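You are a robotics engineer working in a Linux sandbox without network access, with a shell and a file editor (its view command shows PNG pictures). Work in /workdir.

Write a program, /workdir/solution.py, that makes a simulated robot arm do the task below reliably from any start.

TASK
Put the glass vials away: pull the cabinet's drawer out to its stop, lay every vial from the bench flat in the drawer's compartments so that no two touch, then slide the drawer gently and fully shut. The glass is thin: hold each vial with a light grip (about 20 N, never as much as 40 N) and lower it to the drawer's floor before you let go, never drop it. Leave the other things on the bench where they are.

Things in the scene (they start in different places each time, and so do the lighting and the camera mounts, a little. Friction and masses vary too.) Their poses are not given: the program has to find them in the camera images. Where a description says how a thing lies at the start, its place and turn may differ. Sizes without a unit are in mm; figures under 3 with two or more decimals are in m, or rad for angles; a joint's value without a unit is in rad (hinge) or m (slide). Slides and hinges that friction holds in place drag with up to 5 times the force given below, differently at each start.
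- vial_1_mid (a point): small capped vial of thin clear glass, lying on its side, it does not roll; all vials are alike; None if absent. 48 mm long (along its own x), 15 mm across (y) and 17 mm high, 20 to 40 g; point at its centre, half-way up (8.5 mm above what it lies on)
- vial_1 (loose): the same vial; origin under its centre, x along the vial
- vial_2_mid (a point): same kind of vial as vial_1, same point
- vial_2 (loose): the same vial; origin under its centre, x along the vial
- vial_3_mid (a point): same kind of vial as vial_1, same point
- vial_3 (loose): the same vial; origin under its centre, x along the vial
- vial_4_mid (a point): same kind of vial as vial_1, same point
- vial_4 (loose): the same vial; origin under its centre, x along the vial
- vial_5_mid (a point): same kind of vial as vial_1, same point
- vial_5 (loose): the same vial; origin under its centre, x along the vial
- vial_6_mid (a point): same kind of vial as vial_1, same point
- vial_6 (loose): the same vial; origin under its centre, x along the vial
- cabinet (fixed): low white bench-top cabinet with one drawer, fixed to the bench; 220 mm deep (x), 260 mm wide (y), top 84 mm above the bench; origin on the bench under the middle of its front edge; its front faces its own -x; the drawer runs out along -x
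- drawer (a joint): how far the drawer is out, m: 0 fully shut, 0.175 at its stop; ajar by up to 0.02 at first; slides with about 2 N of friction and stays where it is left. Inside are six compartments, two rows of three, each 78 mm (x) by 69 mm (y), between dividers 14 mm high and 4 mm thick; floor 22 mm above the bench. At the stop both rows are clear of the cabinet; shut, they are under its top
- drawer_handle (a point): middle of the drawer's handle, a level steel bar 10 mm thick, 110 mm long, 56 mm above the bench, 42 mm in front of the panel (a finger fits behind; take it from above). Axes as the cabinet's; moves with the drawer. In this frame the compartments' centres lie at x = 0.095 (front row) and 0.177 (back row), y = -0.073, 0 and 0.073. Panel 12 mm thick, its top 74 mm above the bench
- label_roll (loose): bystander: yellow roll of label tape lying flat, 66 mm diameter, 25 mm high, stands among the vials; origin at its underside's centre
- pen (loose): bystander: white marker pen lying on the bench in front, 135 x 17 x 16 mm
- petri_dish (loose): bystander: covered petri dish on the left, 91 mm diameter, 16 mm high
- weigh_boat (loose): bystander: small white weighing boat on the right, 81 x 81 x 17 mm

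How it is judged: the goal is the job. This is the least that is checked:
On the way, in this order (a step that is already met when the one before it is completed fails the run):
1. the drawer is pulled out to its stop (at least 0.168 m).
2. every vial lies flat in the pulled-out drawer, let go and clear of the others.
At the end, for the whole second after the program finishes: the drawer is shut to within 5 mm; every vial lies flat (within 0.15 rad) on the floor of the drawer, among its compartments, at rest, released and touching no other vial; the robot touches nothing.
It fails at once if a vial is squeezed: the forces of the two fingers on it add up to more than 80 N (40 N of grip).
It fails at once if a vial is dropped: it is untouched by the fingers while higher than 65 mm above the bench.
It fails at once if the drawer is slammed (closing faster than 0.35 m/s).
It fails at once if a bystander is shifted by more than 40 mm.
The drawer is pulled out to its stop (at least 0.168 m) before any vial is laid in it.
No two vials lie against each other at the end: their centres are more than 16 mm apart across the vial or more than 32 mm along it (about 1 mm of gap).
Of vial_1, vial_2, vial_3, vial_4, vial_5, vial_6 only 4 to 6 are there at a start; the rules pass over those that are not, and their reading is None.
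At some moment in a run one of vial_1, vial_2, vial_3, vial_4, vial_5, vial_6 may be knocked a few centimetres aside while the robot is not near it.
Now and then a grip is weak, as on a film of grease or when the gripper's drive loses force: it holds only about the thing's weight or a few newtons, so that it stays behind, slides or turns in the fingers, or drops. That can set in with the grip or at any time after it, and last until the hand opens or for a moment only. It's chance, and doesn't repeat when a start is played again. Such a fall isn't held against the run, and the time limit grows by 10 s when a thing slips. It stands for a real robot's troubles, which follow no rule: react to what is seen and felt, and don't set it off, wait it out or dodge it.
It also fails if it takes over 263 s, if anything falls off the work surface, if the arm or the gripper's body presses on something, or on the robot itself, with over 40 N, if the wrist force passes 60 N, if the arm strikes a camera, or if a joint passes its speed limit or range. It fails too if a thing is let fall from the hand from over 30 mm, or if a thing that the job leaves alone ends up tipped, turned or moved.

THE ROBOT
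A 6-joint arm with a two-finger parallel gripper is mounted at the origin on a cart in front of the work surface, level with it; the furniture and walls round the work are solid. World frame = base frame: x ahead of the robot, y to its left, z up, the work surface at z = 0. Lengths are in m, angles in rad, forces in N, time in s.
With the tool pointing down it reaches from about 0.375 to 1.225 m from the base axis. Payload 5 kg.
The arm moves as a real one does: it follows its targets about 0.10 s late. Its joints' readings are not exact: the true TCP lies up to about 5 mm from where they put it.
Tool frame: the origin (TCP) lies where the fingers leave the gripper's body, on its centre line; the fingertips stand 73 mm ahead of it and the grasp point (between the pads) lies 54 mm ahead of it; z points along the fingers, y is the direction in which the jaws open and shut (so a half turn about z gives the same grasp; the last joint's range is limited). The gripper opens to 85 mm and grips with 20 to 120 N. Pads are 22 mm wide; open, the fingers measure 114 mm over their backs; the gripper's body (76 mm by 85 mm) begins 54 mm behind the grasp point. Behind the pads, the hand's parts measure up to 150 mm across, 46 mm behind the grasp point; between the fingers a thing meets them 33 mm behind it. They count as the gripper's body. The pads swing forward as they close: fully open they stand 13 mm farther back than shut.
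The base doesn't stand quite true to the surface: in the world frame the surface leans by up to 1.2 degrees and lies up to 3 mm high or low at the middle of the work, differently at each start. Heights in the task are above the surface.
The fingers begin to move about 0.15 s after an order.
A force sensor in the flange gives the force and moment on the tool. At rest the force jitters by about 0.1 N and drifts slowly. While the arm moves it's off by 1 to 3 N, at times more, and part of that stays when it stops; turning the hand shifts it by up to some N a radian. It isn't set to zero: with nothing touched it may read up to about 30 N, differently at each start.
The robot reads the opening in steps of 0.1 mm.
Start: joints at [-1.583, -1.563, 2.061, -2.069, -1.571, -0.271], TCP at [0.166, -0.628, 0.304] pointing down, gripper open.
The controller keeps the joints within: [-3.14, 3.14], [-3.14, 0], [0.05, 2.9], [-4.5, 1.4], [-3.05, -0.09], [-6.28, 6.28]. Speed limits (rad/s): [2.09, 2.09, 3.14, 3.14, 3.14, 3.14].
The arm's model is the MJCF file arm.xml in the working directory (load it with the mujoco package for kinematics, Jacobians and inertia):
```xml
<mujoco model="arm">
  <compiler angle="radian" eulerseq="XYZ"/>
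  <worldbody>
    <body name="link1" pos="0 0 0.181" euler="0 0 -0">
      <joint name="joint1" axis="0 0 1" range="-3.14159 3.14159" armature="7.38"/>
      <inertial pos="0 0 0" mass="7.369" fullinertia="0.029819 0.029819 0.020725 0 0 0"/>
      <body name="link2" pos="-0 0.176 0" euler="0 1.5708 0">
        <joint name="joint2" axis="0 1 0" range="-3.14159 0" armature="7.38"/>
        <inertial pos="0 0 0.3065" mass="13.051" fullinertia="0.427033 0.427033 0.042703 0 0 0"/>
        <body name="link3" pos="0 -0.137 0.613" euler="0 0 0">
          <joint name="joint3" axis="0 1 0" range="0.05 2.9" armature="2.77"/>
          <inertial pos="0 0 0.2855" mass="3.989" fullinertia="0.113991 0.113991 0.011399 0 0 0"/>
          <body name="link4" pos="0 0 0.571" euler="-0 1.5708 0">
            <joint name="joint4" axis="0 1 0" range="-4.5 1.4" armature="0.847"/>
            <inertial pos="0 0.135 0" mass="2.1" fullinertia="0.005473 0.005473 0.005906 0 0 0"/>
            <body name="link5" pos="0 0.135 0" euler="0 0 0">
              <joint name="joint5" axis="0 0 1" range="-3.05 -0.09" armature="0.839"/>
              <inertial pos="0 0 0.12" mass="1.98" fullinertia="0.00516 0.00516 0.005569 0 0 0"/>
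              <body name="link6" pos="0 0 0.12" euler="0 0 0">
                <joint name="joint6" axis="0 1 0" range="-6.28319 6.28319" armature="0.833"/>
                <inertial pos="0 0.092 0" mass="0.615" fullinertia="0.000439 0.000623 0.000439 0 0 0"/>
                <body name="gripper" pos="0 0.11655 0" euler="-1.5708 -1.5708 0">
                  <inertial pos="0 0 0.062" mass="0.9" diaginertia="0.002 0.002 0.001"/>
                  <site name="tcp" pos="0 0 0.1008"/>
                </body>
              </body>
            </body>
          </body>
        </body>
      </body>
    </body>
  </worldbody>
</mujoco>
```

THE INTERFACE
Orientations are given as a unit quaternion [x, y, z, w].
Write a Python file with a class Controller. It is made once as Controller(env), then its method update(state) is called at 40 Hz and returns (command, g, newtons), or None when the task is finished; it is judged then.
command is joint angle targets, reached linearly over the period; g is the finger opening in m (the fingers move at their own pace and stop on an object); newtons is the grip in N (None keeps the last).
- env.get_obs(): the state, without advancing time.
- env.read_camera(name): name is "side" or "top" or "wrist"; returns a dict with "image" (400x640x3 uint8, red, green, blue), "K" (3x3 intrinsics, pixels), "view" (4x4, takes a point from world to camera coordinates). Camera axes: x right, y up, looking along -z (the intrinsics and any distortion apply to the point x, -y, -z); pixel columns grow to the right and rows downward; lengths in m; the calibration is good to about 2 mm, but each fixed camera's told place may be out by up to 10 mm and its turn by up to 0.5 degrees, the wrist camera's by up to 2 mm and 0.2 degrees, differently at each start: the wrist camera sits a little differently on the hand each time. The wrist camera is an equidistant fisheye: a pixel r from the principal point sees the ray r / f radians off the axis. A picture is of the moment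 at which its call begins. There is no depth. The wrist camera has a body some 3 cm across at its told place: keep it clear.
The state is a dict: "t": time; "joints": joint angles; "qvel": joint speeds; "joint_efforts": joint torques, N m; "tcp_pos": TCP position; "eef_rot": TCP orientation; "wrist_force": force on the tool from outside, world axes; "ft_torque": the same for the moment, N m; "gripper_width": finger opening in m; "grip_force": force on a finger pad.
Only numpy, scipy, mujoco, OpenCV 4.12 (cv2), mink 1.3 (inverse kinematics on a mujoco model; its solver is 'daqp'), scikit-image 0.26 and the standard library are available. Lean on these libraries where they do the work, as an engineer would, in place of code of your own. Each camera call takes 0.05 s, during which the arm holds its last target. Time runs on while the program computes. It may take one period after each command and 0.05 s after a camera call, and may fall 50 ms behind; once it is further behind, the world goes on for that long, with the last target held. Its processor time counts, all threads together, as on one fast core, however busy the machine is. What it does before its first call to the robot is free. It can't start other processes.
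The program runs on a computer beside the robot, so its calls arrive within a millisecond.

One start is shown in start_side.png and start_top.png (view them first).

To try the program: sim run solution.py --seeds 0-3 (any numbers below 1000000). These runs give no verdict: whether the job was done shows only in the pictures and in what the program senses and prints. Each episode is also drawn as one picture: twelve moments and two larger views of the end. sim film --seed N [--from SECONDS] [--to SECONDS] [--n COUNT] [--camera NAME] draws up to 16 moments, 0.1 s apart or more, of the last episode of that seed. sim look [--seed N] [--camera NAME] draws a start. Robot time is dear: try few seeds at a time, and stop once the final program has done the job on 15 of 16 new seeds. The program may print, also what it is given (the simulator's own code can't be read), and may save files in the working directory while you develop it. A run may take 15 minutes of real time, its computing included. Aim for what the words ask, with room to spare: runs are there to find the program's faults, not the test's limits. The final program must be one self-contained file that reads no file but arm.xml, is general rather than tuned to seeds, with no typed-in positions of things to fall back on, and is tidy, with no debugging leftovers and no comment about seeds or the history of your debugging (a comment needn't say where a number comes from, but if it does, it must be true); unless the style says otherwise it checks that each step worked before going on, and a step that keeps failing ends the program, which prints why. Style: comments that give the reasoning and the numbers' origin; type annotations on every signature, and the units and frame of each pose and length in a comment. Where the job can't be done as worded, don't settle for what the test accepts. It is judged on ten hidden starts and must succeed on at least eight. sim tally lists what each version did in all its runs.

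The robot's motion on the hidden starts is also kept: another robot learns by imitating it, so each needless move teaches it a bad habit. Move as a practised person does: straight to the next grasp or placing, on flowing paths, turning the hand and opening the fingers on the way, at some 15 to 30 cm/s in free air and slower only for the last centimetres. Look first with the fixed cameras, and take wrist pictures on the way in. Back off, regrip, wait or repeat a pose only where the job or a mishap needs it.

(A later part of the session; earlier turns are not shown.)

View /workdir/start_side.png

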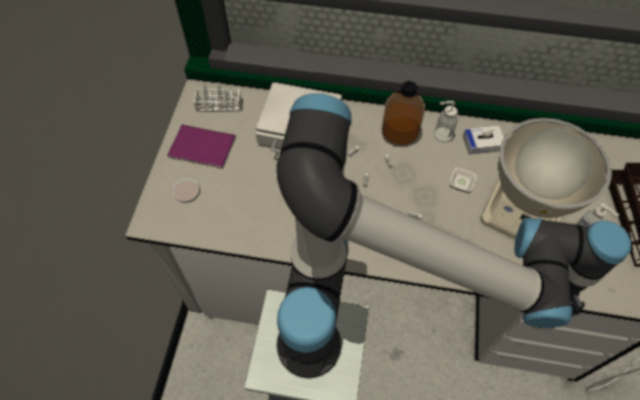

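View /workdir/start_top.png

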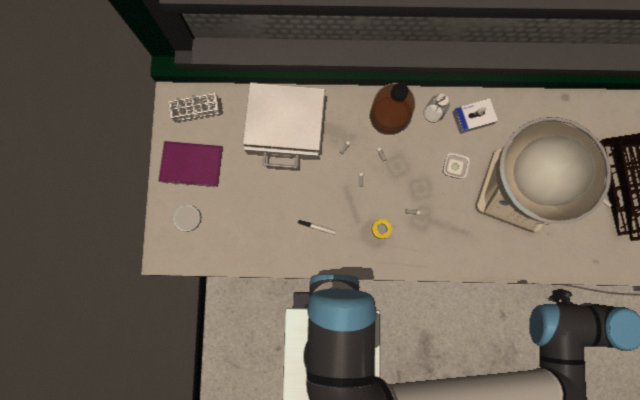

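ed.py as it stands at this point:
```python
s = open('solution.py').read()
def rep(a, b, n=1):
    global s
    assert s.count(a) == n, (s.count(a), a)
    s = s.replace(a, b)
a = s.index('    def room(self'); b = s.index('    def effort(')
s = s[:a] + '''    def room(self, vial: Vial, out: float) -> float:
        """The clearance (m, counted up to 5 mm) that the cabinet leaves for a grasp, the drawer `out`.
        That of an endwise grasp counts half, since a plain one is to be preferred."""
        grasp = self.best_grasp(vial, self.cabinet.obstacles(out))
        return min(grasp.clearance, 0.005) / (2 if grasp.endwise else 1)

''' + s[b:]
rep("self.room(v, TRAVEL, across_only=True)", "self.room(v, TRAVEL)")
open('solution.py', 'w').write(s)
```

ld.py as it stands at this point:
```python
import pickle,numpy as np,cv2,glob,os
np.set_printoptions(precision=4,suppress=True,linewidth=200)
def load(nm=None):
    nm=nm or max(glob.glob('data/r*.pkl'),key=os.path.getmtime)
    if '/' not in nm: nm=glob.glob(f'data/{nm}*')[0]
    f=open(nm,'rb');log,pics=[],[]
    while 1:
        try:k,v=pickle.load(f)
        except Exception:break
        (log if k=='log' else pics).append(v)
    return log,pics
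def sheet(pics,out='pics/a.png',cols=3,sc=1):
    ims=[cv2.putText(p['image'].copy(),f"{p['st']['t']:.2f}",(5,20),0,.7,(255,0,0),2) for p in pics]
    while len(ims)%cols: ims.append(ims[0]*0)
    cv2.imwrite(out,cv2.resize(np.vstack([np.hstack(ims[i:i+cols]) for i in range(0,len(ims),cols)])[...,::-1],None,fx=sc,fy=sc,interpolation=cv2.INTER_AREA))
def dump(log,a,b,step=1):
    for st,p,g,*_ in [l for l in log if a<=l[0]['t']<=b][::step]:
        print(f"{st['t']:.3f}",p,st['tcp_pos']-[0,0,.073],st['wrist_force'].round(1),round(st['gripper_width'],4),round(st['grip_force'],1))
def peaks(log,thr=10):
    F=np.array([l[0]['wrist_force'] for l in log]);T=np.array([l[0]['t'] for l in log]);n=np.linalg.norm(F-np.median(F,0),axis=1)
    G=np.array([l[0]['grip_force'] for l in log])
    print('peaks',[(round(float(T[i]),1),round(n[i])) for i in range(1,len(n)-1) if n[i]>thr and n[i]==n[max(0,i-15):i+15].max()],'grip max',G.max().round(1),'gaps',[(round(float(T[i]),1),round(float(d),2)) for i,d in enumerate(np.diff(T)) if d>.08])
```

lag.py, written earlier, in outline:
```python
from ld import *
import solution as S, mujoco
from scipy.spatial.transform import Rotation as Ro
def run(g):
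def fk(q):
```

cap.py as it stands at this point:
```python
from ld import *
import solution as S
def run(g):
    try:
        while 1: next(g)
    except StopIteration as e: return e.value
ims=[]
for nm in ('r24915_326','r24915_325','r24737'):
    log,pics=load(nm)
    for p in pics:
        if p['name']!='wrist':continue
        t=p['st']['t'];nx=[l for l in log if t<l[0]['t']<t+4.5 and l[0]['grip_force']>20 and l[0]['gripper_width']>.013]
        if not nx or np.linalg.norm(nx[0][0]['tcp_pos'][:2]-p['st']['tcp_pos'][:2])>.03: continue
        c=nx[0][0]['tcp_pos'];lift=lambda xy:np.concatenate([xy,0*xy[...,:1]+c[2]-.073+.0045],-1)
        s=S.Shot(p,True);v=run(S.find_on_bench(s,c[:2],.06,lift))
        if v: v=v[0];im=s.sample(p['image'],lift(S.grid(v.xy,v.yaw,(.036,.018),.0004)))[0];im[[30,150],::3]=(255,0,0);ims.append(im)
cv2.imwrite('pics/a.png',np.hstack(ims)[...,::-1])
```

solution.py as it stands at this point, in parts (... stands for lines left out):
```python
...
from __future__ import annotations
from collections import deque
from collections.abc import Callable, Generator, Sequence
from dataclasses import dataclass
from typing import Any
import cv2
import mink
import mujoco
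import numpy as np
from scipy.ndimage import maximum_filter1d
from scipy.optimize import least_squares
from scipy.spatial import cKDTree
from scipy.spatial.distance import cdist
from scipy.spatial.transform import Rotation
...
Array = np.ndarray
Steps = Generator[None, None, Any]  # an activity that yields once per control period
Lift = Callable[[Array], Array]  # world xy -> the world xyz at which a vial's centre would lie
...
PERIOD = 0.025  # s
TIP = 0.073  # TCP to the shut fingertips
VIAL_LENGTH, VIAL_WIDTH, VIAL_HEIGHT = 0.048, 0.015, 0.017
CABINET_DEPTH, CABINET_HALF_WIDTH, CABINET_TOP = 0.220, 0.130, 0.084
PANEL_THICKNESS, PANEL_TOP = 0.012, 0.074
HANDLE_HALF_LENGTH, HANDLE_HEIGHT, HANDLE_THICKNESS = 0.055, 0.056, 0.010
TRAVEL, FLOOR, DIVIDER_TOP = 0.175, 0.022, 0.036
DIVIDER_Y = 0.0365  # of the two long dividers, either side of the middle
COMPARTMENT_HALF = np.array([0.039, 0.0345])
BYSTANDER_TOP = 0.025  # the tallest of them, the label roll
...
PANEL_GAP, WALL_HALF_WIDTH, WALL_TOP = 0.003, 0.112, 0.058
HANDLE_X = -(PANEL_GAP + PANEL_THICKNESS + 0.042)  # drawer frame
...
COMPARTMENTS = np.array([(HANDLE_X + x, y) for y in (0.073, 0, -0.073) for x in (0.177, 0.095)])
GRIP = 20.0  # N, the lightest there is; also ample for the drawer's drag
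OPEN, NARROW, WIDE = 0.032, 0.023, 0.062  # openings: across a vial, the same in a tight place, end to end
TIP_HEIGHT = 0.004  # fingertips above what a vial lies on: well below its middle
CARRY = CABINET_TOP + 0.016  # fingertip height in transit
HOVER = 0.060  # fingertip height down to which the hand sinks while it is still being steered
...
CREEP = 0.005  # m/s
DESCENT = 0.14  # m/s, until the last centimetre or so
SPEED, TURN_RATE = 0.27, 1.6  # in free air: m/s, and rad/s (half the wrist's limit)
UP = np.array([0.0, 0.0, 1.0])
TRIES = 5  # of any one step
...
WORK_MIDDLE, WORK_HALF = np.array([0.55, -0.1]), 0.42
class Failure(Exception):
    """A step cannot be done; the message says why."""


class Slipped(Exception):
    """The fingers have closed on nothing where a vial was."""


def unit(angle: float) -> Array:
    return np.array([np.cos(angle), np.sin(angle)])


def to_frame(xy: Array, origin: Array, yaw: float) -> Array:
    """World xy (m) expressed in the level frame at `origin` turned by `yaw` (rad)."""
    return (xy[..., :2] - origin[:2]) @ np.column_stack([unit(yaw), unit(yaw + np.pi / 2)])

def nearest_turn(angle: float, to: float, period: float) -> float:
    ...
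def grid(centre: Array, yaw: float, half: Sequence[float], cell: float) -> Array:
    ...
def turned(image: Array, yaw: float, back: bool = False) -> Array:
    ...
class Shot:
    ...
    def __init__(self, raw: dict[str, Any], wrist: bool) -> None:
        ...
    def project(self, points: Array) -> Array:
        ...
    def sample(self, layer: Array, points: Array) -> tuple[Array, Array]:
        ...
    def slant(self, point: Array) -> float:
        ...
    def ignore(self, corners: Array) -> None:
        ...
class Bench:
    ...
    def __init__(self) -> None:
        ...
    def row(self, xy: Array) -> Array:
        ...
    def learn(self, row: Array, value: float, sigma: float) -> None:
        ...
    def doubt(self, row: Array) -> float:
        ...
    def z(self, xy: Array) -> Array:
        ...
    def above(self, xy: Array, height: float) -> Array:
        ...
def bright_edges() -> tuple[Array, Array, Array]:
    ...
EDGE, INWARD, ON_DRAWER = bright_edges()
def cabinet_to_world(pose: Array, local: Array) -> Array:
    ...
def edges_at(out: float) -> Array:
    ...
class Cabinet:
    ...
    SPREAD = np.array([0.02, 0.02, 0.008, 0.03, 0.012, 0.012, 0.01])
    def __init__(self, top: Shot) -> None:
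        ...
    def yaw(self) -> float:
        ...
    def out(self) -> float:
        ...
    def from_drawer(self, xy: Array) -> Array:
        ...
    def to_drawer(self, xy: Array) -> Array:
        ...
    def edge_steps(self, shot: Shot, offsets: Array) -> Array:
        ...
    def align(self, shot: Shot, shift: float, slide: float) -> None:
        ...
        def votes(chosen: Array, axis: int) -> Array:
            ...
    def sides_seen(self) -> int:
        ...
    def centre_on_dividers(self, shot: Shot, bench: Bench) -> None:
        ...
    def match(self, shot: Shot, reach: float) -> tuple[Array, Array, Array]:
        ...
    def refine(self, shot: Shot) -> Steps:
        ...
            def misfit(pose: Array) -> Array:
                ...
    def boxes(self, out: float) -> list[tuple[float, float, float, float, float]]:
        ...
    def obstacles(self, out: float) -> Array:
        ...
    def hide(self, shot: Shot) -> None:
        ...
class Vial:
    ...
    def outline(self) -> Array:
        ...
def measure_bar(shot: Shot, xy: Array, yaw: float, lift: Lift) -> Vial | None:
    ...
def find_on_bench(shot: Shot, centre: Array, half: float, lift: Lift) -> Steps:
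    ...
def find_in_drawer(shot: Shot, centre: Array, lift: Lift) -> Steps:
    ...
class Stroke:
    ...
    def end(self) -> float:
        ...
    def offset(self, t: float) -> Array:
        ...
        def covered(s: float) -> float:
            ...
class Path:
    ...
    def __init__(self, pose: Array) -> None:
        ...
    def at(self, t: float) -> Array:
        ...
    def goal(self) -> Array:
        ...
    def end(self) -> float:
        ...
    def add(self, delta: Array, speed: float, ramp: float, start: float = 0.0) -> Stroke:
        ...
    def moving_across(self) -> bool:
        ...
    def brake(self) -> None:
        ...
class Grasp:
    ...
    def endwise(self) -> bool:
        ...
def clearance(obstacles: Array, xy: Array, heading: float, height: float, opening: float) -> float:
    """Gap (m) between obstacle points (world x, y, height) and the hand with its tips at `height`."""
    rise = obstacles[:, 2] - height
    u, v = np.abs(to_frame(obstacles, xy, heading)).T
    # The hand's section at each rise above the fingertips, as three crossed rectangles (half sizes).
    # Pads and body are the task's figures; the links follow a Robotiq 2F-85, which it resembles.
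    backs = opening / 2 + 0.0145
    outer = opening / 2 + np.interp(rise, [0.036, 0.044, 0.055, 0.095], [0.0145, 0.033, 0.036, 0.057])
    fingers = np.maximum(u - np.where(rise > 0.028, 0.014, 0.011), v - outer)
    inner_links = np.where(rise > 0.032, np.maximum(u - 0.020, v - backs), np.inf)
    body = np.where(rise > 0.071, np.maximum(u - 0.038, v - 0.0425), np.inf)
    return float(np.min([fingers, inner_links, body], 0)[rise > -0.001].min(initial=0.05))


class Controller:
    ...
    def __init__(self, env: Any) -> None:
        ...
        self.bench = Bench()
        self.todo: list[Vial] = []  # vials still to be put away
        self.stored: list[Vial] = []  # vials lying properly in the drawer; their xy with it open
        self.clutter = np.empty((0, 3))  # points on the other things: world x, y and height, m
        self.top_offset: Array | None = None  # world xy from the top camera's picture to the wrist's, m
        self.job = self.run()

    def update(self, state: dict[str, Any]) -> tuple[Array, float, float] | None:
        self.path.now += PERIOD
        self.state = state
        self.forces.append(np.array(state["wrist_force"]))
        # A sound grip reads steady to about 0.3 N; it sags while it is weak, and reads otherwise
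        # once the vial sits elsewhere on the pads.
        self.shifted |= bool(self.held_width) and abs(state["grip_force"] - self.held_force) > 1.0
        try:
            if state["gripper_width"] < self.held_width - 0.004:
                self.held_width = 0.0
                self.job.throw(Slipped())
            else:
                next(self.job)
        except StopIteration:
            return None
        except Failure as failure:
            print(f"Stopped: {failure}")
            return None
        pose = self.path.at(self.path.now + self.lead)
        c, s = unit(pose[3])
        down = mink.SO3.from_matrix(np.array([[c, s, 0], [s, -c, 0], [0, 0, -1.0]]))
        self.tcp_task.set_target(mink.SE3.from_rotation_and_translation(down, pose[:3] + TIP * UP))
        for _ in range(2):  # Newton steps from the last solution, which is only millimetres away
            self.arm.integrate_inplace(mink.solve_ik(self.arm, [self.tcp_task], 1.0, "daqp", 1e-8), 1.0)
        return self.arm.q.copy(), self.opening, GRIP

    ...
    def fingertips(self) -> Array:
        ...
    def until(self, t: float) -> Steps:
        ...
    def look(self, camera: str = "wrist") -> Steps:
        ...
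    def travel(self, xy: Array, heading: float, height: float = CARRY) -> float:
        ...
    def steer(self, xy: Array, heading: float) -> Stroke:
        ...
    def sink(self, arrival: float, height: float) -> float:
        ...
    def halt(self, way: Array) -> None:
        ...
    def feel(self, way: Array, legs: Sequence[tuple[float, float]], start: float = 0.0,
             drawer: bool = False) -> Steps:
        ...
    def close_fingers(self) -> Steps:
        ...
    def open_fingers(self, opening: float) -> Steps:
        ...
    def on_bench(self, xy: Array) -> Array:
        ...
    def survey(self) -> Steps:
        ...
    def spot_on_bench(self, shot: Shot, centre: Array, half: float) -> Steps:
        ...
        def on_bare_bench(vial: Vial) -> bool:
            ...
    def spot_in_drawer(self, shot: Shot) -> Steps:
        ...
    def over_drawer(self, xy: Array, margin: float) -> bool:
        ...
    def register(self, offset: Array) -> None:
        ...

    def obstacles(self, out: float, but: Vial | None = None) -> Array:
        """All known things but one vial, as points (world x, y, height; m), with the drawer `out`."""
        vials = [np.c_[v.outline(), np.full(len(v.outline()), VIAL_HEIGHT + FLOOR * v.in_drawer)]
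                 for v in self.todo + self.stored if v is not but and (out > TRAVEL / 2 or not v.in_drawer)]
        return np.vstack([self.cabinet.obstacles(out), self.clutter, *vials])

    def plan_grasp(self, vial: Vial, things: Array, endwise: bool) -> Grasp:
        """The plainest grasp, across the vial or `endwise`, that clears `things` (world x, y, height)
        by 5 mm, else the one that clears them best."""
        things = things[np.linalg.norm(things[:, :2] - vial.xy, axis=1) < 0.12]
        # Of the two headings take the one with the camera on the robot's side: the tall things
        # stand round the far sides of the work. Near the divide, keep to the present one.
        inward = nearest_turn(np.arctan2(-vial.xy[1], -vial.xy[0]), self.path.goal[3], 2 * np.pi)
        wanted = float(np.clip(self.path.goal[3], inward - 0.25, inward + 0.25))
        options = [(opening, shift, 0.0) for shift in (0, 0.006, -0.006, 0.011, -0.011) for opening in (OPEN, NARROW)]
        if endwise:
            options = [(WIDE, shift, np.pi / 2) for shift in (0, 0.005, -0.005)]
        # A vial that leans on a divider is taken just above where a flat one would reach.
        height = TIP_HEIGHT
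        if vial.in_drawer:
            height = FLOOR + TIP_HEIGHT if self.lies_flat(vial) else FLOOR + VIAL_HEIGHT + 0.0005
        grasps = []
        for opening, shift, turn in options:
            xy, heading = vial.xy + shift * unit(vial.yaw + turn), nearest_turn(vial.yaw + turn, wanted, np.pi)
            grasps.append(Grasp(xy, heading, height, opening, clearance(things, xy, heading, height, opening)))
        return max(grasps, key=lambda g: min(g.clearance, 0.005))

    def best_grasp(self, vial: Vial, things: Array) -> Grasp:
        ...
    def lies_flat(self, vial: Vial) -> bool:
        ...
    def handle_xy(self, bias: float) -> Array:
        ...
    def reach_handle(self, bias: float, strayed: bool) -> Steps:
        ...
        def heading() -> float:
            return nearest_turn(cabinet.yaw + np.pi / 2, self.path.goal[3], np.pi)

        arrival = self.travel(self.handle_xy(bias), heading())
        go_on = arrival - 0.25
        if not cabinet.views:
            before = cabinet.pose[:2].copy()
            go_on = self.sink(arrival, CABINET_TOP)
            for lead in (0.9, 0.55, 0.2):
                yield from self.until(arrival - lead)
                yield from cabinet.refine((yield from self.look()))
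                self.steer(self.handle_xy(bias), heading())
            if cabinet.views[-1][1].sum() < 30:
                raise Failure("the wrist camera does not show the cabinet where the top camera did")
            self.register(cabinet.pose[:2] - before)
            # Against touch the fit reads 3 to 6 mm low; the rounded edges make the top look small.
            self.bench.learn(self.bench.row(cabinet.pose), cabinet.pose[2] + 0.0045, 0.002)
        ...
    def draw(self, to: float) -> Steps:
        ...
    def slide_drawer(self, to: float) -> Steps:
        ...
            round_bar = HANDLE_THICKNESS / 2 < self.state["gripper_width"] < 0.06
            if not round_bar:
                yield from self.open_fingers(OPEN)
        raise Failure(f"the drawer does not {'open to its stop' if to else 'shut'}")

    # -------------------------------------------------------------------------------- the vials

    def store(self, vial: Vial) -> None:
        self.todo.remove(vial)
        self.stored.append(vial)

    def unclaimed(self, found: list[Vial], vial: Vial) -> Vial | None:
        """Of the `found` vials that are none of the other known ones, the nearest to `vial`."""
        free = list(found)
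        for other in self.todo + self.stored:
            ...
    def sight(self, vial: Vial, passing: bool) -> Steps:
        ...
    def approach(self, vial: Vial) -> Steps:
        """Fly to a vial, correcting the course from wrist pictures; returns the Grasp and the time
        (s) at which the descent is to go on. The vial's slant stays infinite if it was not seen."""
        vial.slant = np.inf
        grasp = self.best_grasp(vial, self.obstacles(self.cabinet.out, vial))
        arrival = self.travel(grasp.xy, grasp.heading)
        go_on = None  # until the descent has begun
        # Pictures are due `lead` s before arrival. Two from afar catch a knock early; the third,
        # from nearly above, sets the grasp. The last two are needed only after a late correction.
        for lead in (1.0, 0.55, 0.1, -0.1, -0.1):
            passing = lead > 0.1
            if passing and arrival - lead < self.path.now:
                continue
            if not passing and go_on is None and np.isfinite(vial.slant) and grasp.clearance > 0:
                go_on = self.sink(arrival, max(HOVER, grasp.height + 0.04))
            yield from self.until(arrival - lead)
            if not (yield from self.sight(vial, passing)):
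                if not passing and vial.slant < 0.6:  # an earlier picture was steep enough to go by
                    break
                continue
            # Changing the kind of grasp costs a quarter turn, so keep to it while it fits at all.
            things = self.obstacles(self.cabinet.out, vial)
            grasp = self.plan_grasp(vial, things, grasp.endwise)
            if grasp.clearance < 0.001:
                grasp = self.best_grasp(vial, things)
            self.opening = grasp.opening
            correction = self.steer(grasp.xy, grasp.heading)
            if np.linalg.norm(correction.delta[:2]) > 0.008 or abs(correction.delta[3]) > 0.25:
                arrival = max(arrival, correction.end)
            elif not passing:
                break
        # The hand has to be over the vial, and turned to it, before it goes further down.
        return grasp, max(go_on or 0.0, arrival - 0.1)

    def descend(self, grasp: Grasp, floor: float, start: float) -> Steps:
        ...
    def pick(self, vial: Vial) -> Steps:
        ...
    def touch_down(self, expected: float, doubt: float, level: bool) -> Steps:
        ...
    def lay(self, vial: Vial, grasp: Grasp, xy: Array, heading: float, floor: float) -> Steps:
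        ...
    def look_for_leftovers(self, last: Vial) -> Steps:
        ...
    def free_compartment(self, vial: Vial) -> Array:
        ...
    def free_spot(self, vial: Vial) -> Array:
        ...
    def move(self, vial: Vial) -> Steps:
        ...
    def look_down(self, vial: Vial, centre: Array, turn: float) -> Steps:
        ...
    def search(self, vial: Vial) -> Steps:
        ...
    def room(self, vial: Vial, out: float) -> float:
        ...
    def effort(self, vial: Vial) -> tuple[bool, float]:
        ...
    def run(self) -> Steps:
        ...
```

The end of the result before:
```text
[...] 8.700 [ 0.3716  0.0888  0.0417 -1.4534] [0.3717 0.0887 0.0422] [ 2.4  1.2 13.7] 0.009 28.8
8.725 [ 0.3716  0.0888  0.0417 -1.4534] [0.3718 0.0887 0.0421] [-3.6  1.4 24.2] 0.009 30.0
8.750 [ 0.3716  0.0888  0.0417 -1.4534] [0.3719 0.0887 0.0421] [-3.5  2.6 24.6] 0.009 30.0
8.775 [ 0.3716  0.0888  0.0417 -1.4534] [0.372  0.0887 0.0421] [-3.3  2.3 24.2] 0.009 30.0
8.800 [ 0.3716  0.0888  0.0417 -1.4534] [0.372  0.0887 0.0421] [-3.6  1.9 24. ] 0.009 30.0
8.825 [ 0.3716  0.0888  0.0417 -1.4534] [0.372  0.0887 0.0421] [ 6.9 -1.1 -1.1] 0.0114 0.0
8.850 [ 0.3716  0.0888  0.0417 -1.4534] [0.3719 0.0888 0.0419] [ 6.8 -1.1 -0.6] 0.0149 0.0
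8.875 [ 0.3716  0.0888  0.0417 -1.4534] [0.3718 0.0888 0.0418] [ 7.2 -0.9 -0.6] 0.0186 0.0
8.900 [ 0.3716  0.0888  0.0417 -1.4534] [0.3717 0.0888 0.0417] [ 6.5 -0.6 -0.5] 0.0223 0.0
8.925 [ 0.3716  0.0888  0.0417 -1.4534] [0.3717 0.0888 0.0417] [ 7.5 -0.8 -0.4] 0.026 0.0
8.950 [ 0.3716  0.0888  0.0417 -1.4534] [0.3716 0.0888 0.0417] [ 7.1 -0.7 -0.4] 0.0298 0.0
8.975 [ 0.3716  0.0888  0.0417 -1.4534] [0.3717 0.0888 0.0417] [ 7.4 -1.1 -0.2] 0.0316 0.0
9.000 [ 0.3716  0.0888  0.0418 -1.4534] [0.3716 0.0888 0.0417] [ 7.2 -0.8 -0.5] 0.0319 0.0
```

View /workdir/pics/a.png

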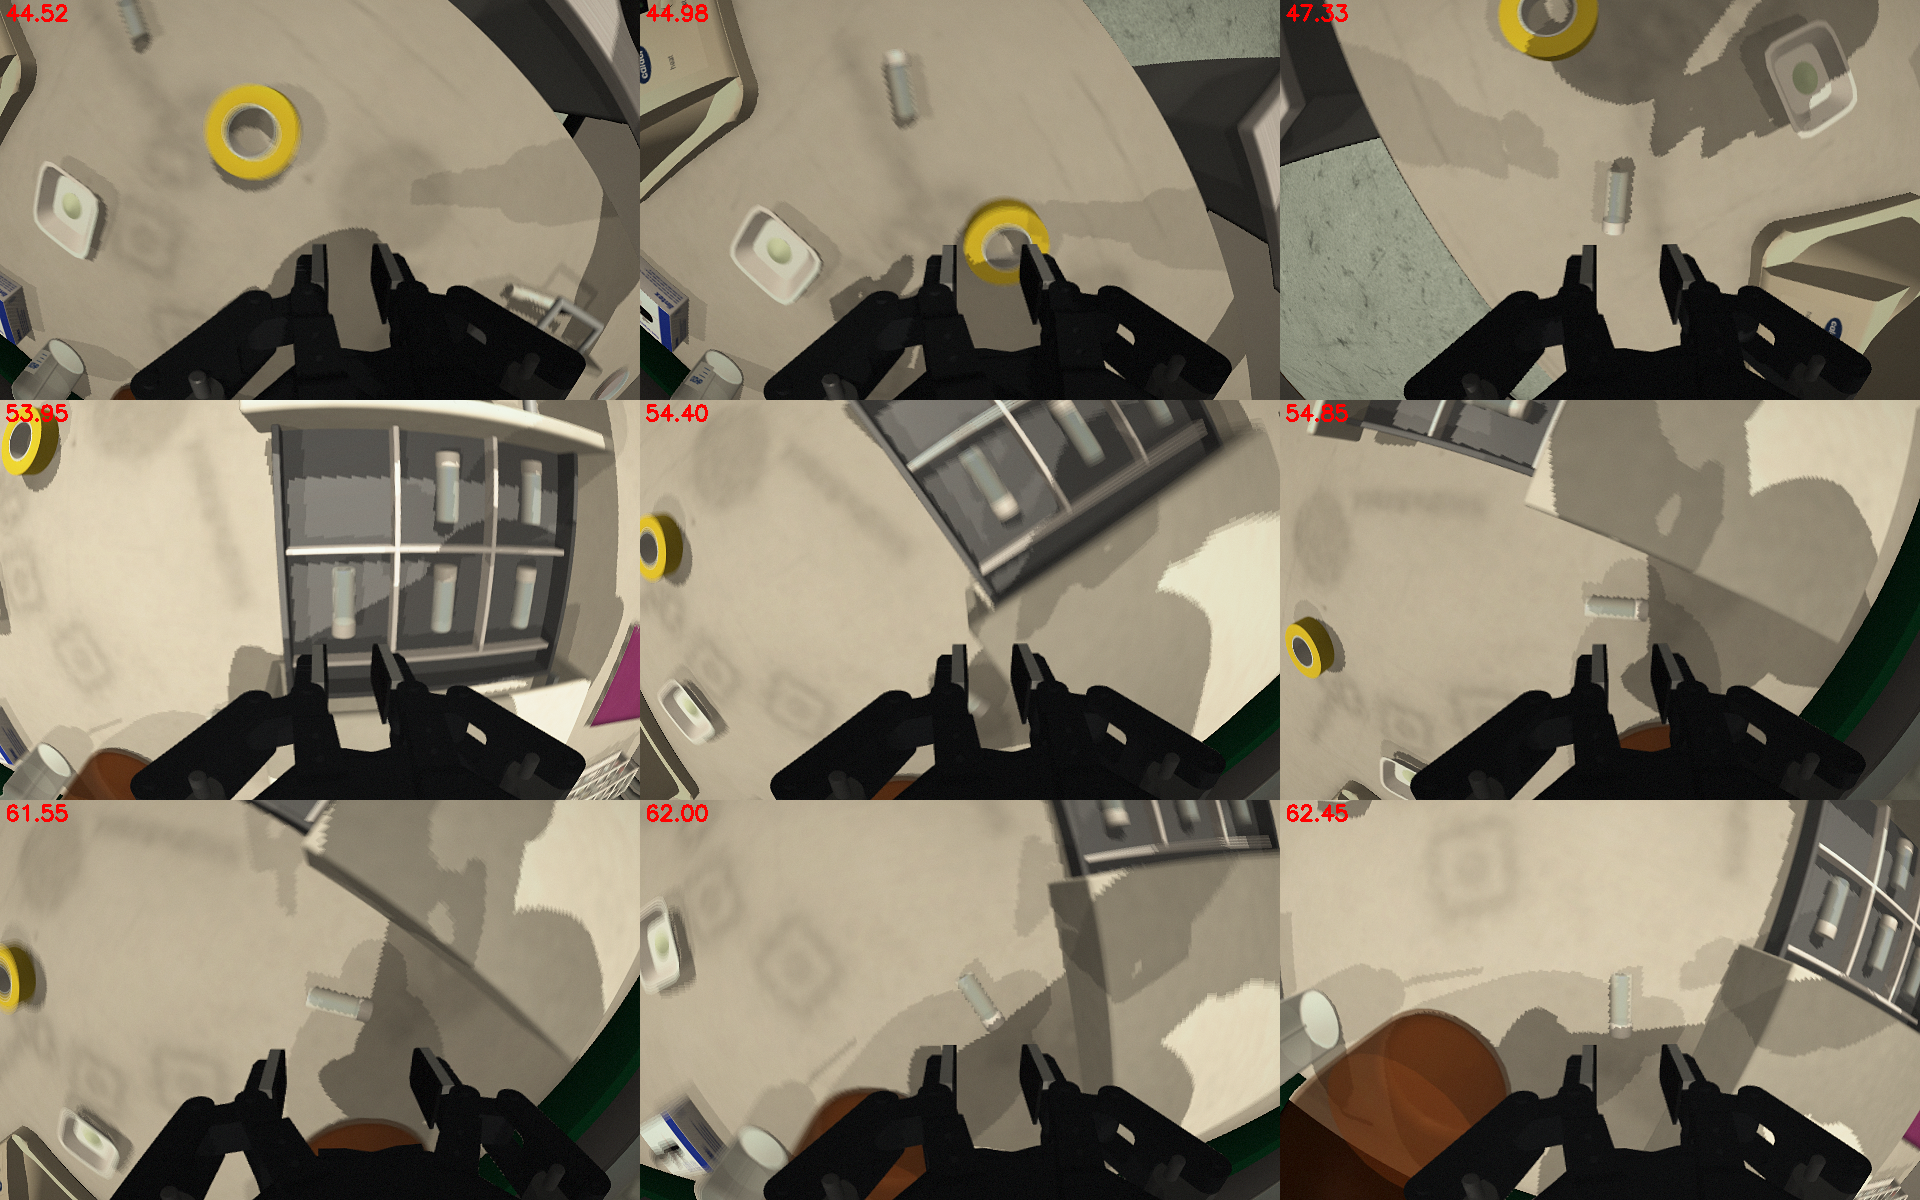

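```bash
cd /workdir && cat > ed.py <<'EOF'
s = open('solution.py').read()
def rep(a, b, n=1):
    global s
    assert s.count(a) == n, (s.count(a), a)
    s = s.replace(a, b)
rep("def plan_grasp(self, vial: Vial, things: Array, endwise: bool) -> Grasp:", "def plan_grasp(self, vial: Vial, things: Array, endwise: bool, loyalty: float = 0.25) -> Grasp:")
rep("Near the divide, keep to the present one.", "Within `loyalty` (rad) of the divide, keep to the\n        # present one.")
rep("inward - 0.25, inward + 0.25", "inward - loyalty, inward + loyalty")
rep('''            # Changing the kind of grasp costs a quarter turn, so keep to it while it fits at all.''', '''            # Another kind of grasp costs a quarter turn and the other heading a half: keep to both.''')
rep("self.plan_grasp(vial, things, grasp.endwise)", "self.plan_grasp(vial, things, grasp.endwise, loyalty=0.7)")
open('solution.py', 'w').write(s)
EOF
python ed.py; cat > chk.py <<'EOF'
from ld import *
import solution as S
from lag import run
for nm in ['r27472_345','r27222_224','r26736_951','r26501_837','r26501_838','r24915_326','r24915_325','r24737_297']:
    log,pics=load(nm);T=np.array([l[0]['t'] for l in log])
    class Env:
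        def get_obs(s): return log[0][0]
        def read_camera(s,n): return cur
    C=S.Controller(Env());cur=pics[0];run(C.survey());V0=[v.xy for v in C.todo]
    print(nm)
    for p in pics[1:]:
        l=log[np.searchsorted(T,p['st']['t'])];C.cabinet.pose=l[4].copy();C.state=p['st'];cur=p
        C.bench.plane[0]=l[4][2]+.0045
        if p['name']!='wrist' or l[4][6]!=S.TRAVEL: continue
        sh=run(C.look())
        if np.linalg.norm(sh.eye[:2]-C.cabinet.from_drawer(S.COMPARTMENTS.mean(0)))>.2: continue
        f=run(C.spot_in_drawer(sh));o=[]
        for v in f:
            d=C.cabinet.to_drawer(v.xy)-S.COMPARTMENTS;k=np.linalg.norm(d,axis=1).argmin()
            o.append((int(k),*(d[k]*1e3).round().astype(int).tolist(),round(S.nearest_turn(v.yaw-C.cabinet.yaw,0,np.pi),2),'' if C.lies_flat(v) else 'BAD'))
        print('  ',round(p['st']['t'],1),sorted(o))
EOF
python chk.py
```

```text
r27472_345
   9.8 []
   15.9 []
   20.1 [(0, 0, -2, -0.03, '')]
   20.5 []
   28.5 [(3, 28, 33, 0.28, 'BAD')]
   28.9 []
   54.0 [(2, -2, 0, -0.01, ''), (3, -1, 0, -0.0, ''), (4, -2, -1, -0.0, '')]
   54.4 [(2, 4, -1, 0.1, ''), (4, -2, -1, -0.04, '')]
   54.9 []
   61.5 []
r27222_224
   17.2 []
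   17.7 []
   21.4 []
   24.9 []
   25.4 []
   40.0 []
   40.5 []
   47.5 [(5, -36, 6, -1.28, 'BAD'), (5, -35, -35, 1.34, 'BAD')]
r26736_951
   17.3 []
   21.5 []
   25.3 []
   25.8 []
   32.9 []
   33.3 []
   40.0 []
r26501_837
   9.8 []
   16.9 []
   20.2 [(3, -11, -26, -0.04, '')]
   20.6 []
   28.0 []
r26501_838
   9.8 []
   15.3 []
r24915_326
   9.8 []
   18.7 []
   34.2 []
r24915_325
   20.9 []
r24737_297
   17.7 []
   25.1 []
   25.5 []
   32.7 [(1, -1, 1, 0.03, '')]
   33.1 []
   33.9 []
   34.9 []
   40.8 []
```

```bash
cd /workdir && cat > ed.py <<'EOF'
s = open('solution.py').read()
def rep(a, b, n=1):
    global s
    assert s.count(a) == n, (s.count(a), a)
    s = s.replace(a, b)
rep("# Against touch the fit reads 3 to 6 mm low; the rounded edges make the top look small.", "# Compared with touch, the fitted z was measured to read some 2 to 6 mm low.")
rep("cabinet.pose[2] + 0.0045", "cabinet.pose[2] + 0.004")
rep("""        # Pads and body are the task's figures; the links follow a Robotiq 2F-85, which it resembles.""",
    """        # Pads and body are the task's figures; the links follow a Robotiq 2F-85, which it resembles.""".replace('        #','        #'), 0) if False else None
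rep("(3, 1) for _ in ()" , "", 0)
rep("lift, 0)", "", 0)
open('solution.py', 'w').write(s)
EOF
python ed.py; python - <<'EOF'
import ast,re
src=open('/workdir/solution.py').read();t=ast.parse(src)
for n in ast.walk(t):
    if isinstance(n,ast.FunctionDef):
        if n.returns is None or any(a.annotation is None and a.arg!='self' for a in n.args.args): print('annot',n.name)
        if not ast.get_docstring(n): print('nodoc',n.name,end='; ')
        if n.end_lineno-n.lineno>40: print('\nlong',n.name,n.end_lineno-n.lineno)
names=set(re.findall(r'[A-Za-z_]\w+',src))
print([n for n in names if len(re.findall(r'\b'+n+r'\b',src))==1 and (n.isupper() or re.search(r'(def|import|class) '+n+r'\b',src))])
print([i+1 for i,l in enumerate(src.split('\n')) if len(l)>120])
EOF
sed -n '/def plan_grasp/,/def lies_flat/p;/def draw/,/def slide_drawer/p' solution.py
```

```text
nodoc unit; nodoc __init__; nodoc __init__; nodoc yaw; nodoc out; nodoc end; nodoc __init__; nodoc goal; nodoc end; nodoc endwise; nodoc __init__; nodoc update; 
long feel 43
nodoc store; nodoc votes; nodoc covered; nodoc heading; nodoc misfit; ['MORPH_ELLIPSE', 'numpy', 'BORDER_REPLICATE', 'WARP_INVERSE_MAP', 'INTER_NEAREST', 'SE3', 'TCP', 'SO3', 'annotations', 'Controller']
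[]
    def plan_grasp(self, vial: Vial, things: Array, endwise: bool, loyalty: float = 0.25) -> Grasp:
        """The plainest grasp, across the vial or `endwise`, that clears `things` (world x, y, height)
        by 5 mm, else the one that clears them best."""
        things = things[np.linalg.norm(things[:, :2] - vial.xy, axis=1) < 0.12]
        # Of the two headings take the one with the camera on the robot's side: the tall things
        # stand round the far sides of the work. Within `loyalty` (rad) of the divide, keep to the
        # present one.
        inward = nearest_turn(np.arctan2(-vial.xy[1], -vial.xy[0]), self.path.goal[3], 2 * np.pi)
        wanted = float(np.clip(self.path.goal[3], inward - loyalty, inward + loyalty))
        options = [(opening, shift, 0.0) for shift in (0, 0.006, -0.006, 0.011, -0.011) for opening in (OPEN, NARROW)]
        if endwise:
            options = [(WIDE, shift, np.pi / 2) for shift in (0, 0.005, -0.005)]
        # A vial that leans on a divider is taken just above where a flat one would reach.
        height = TIP_HEIGHT
        if vial.in_drawer:
            height = FLOOR + TIP_HEIGHT if self.lies_flat(vial) else FLOOR + VIAL_HEIGHT + 0.0005
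        grasps = []
        for opening, shift, turn in options:
            xy, heading = vial.xy + shift * unit(vial.yaw + turn), nearest_turn(vial.yaw + turn, wanted, np.pi)
            grasps.append(Grasp(xy, heading, height, opening, clearance(things, xy, heading, height, opening)))
        return max(grasps, key=lambda g: min(g.clearance, 0.005))

    def best_grasp(self, vial: Vial, things: Array) -> Grasp:
        """A grasp across the vial, or else, as a last resort that needs a regrip, an endwise one."""
        across = self.plan_grasp(vial, things, endwise=False)
        if across.clearance > 0.002 * max(vial.tries, 1):  # ask for more after each try that failed
            return across
        return max(across, self.plan_grasp(vial, things, endwise=True), key=lambda g: g.clearance)

    def lies_flat(self, vial: Vial) -> bool:
    def draw(self, to: float) -> Steps:
        """With the handle gripped, slide the drawer towards `to` (m); returns whether it was felt
        to reach that end of its travel."""
        cabinet, sign = self.cabinet, 1 if to else -1
        begin, ahead = self.fingertips(), -sign * unit(cabinet.yaw)
        cabinet.pose[6] += HANDLE_X - cabinet.to_drawer(begin)[0]  # the bar is now where the hand is
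        distance = sign * (to - cabinet.out)
        doubt = 0.002 if self.stop_felt else 0.007  # of where the end lies: known by touch, or by eye
        # The middle leg keeps the bump mild should the end come twice as early as that.
        legs = [(distance - 2 * doubt, 0.15), (distance - doubt, 3 * CREEP), (distance + 0.008, CREEP)]
        stopped = yield from self.feel(np.r_[ahead, ahead @ self.bench.plane[1:]], legs, drawer=True)
        end = self.fingertips()
        lag = max(self.state["gripper_width"] - HANDLE_THICKNESS, 0) / 2  # if the fingers gave way
        cabinet.pose[6] += HANDLE_X - cabinet.to_drawer(end)[0] - sign * lag
        if not stopped or sign * (to - cabinet.out) > 2 * doubt:
            return False
        if not self.stop_felt and distance > 0.1:
            # The hand has followed the slide, which runs level with the bench.
            self.bench.learn(np.r_[0, (end - begin)[:2]], (end - begin)[2], 0.001)
        # The end stop fixes the cabinet's place along its x better than the camera did.
        cabinet.pose[:2] -= (cabinet.out - to) * unit(cabinet.yaw)
        cabinet.pose[6], self.stop_felt = to, True
        return True

    def slide_drawer(self, to: float) -> Steps:
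```

```bash
cd /workdir && python - <<'EOF'
s=open('solution.py').read()
s=s.replace('''tuple[Array, float, float] | None:
''','''tuple[Array, float, float] | None:
        """Joint targets (rad), finger opening (m) and grip (N) for this period; None at the end."""
''')
s=s.replace('''    def store(self, vial: Vial) -> None:
''','''    def store(self, vial: Vial) -> None:
        """Count a vial as put away."""
''')
s=s.replace('''def unit(angle: float) -> Array:
''','''def unit(angle: float) -> Array:
    """The level unit vector at `angle` (rad) from the x axis."""
''')
open('solution.py','w').write(s)
EOF
sim run solution.py --seeds 300-303
```

```text
seed 300: ran (61.15 s)
  peaks (forces smoothed over 0.04 s; joint_speed as a share of its limit): {'wrist_N': 47.37, 'joint_speed': 0.68}
  printed:
    A vial lies too close to the open drawer; shutting it to get at the vial.
    The drawer did not get to the end of its travel; gripping the handle anew.
    The drawer did not get to the end of its travel; gripping the handle anew.
    The drawer did not get to the end of its travel; gripping the handle anew.
    The drawer did not get to the end of its travel; gripping the handle anew.
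    The drawer did not get to the end of its travel; gripping the handle anew.
    Stopped: the drawer does not open to its stop
seed 301: ran (69.13 s)
  peaks (forces smoothed over 0.04 s; joint_speed as a share of its limit): {'wrist_N': 14.11, 'joint_speed': 0.54}
  printed:
    Done: 6 vials are in the drawer, and it is shut.
seed 302: ran (86.65 s)
  peaks (forces smoothed over 0.04 s; joint_speed as a share of its limit): {'wrist_N': 16.43, 'joint_speed': 0.7}
  printed:
    The vial slipped out of the fingers; going back for it.
    Done: 5 vials are in the drawer, and it is shut.
seed 303: ran (64.88 s)
  peaks (forces smoothed over 0.04 s; joint_speed as a share of its limit): {'wrist_N': 16.52, 'joint_speed': 0.53}
  printed:
    Done: 6 vials are in the drawer, and it is shut.
seed 300 drawn, picture: /workdir/pics/film_31_300.png
seed 301 drawn, picture: /workdir/pics/film_31_301.png
seed 302 drawn, picture: /workdir/pics/film_31_302.png
seed 303 drawn, picture: /workdir/pics/film_31_303.png
4 run
```

View /workdir/pics/film_31_300.png

```bash
cd /workdir && sim film --seed 300 --n 16 --camera top; sim film --seed 302 --n 16 --camera wrist --from 30 --to 86
```

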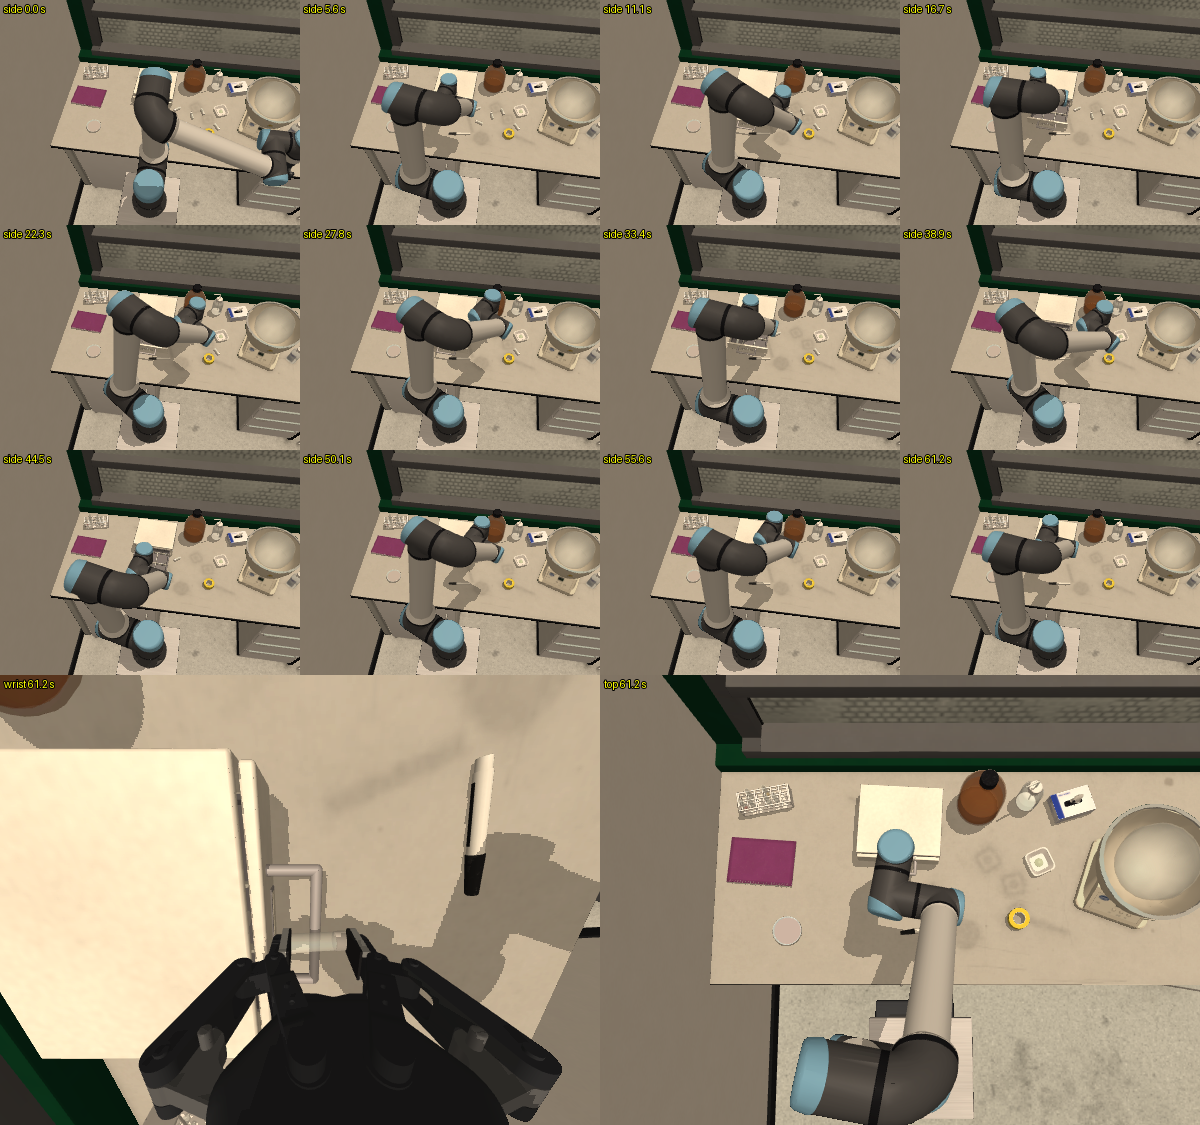

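```text
picture: /workdir/pics/part_4_300.png
picture: /workdir/pics/part_5_302.png
```

View /workdir/pics/part_4_300.png

View /workdir/pics/part_5_302.png

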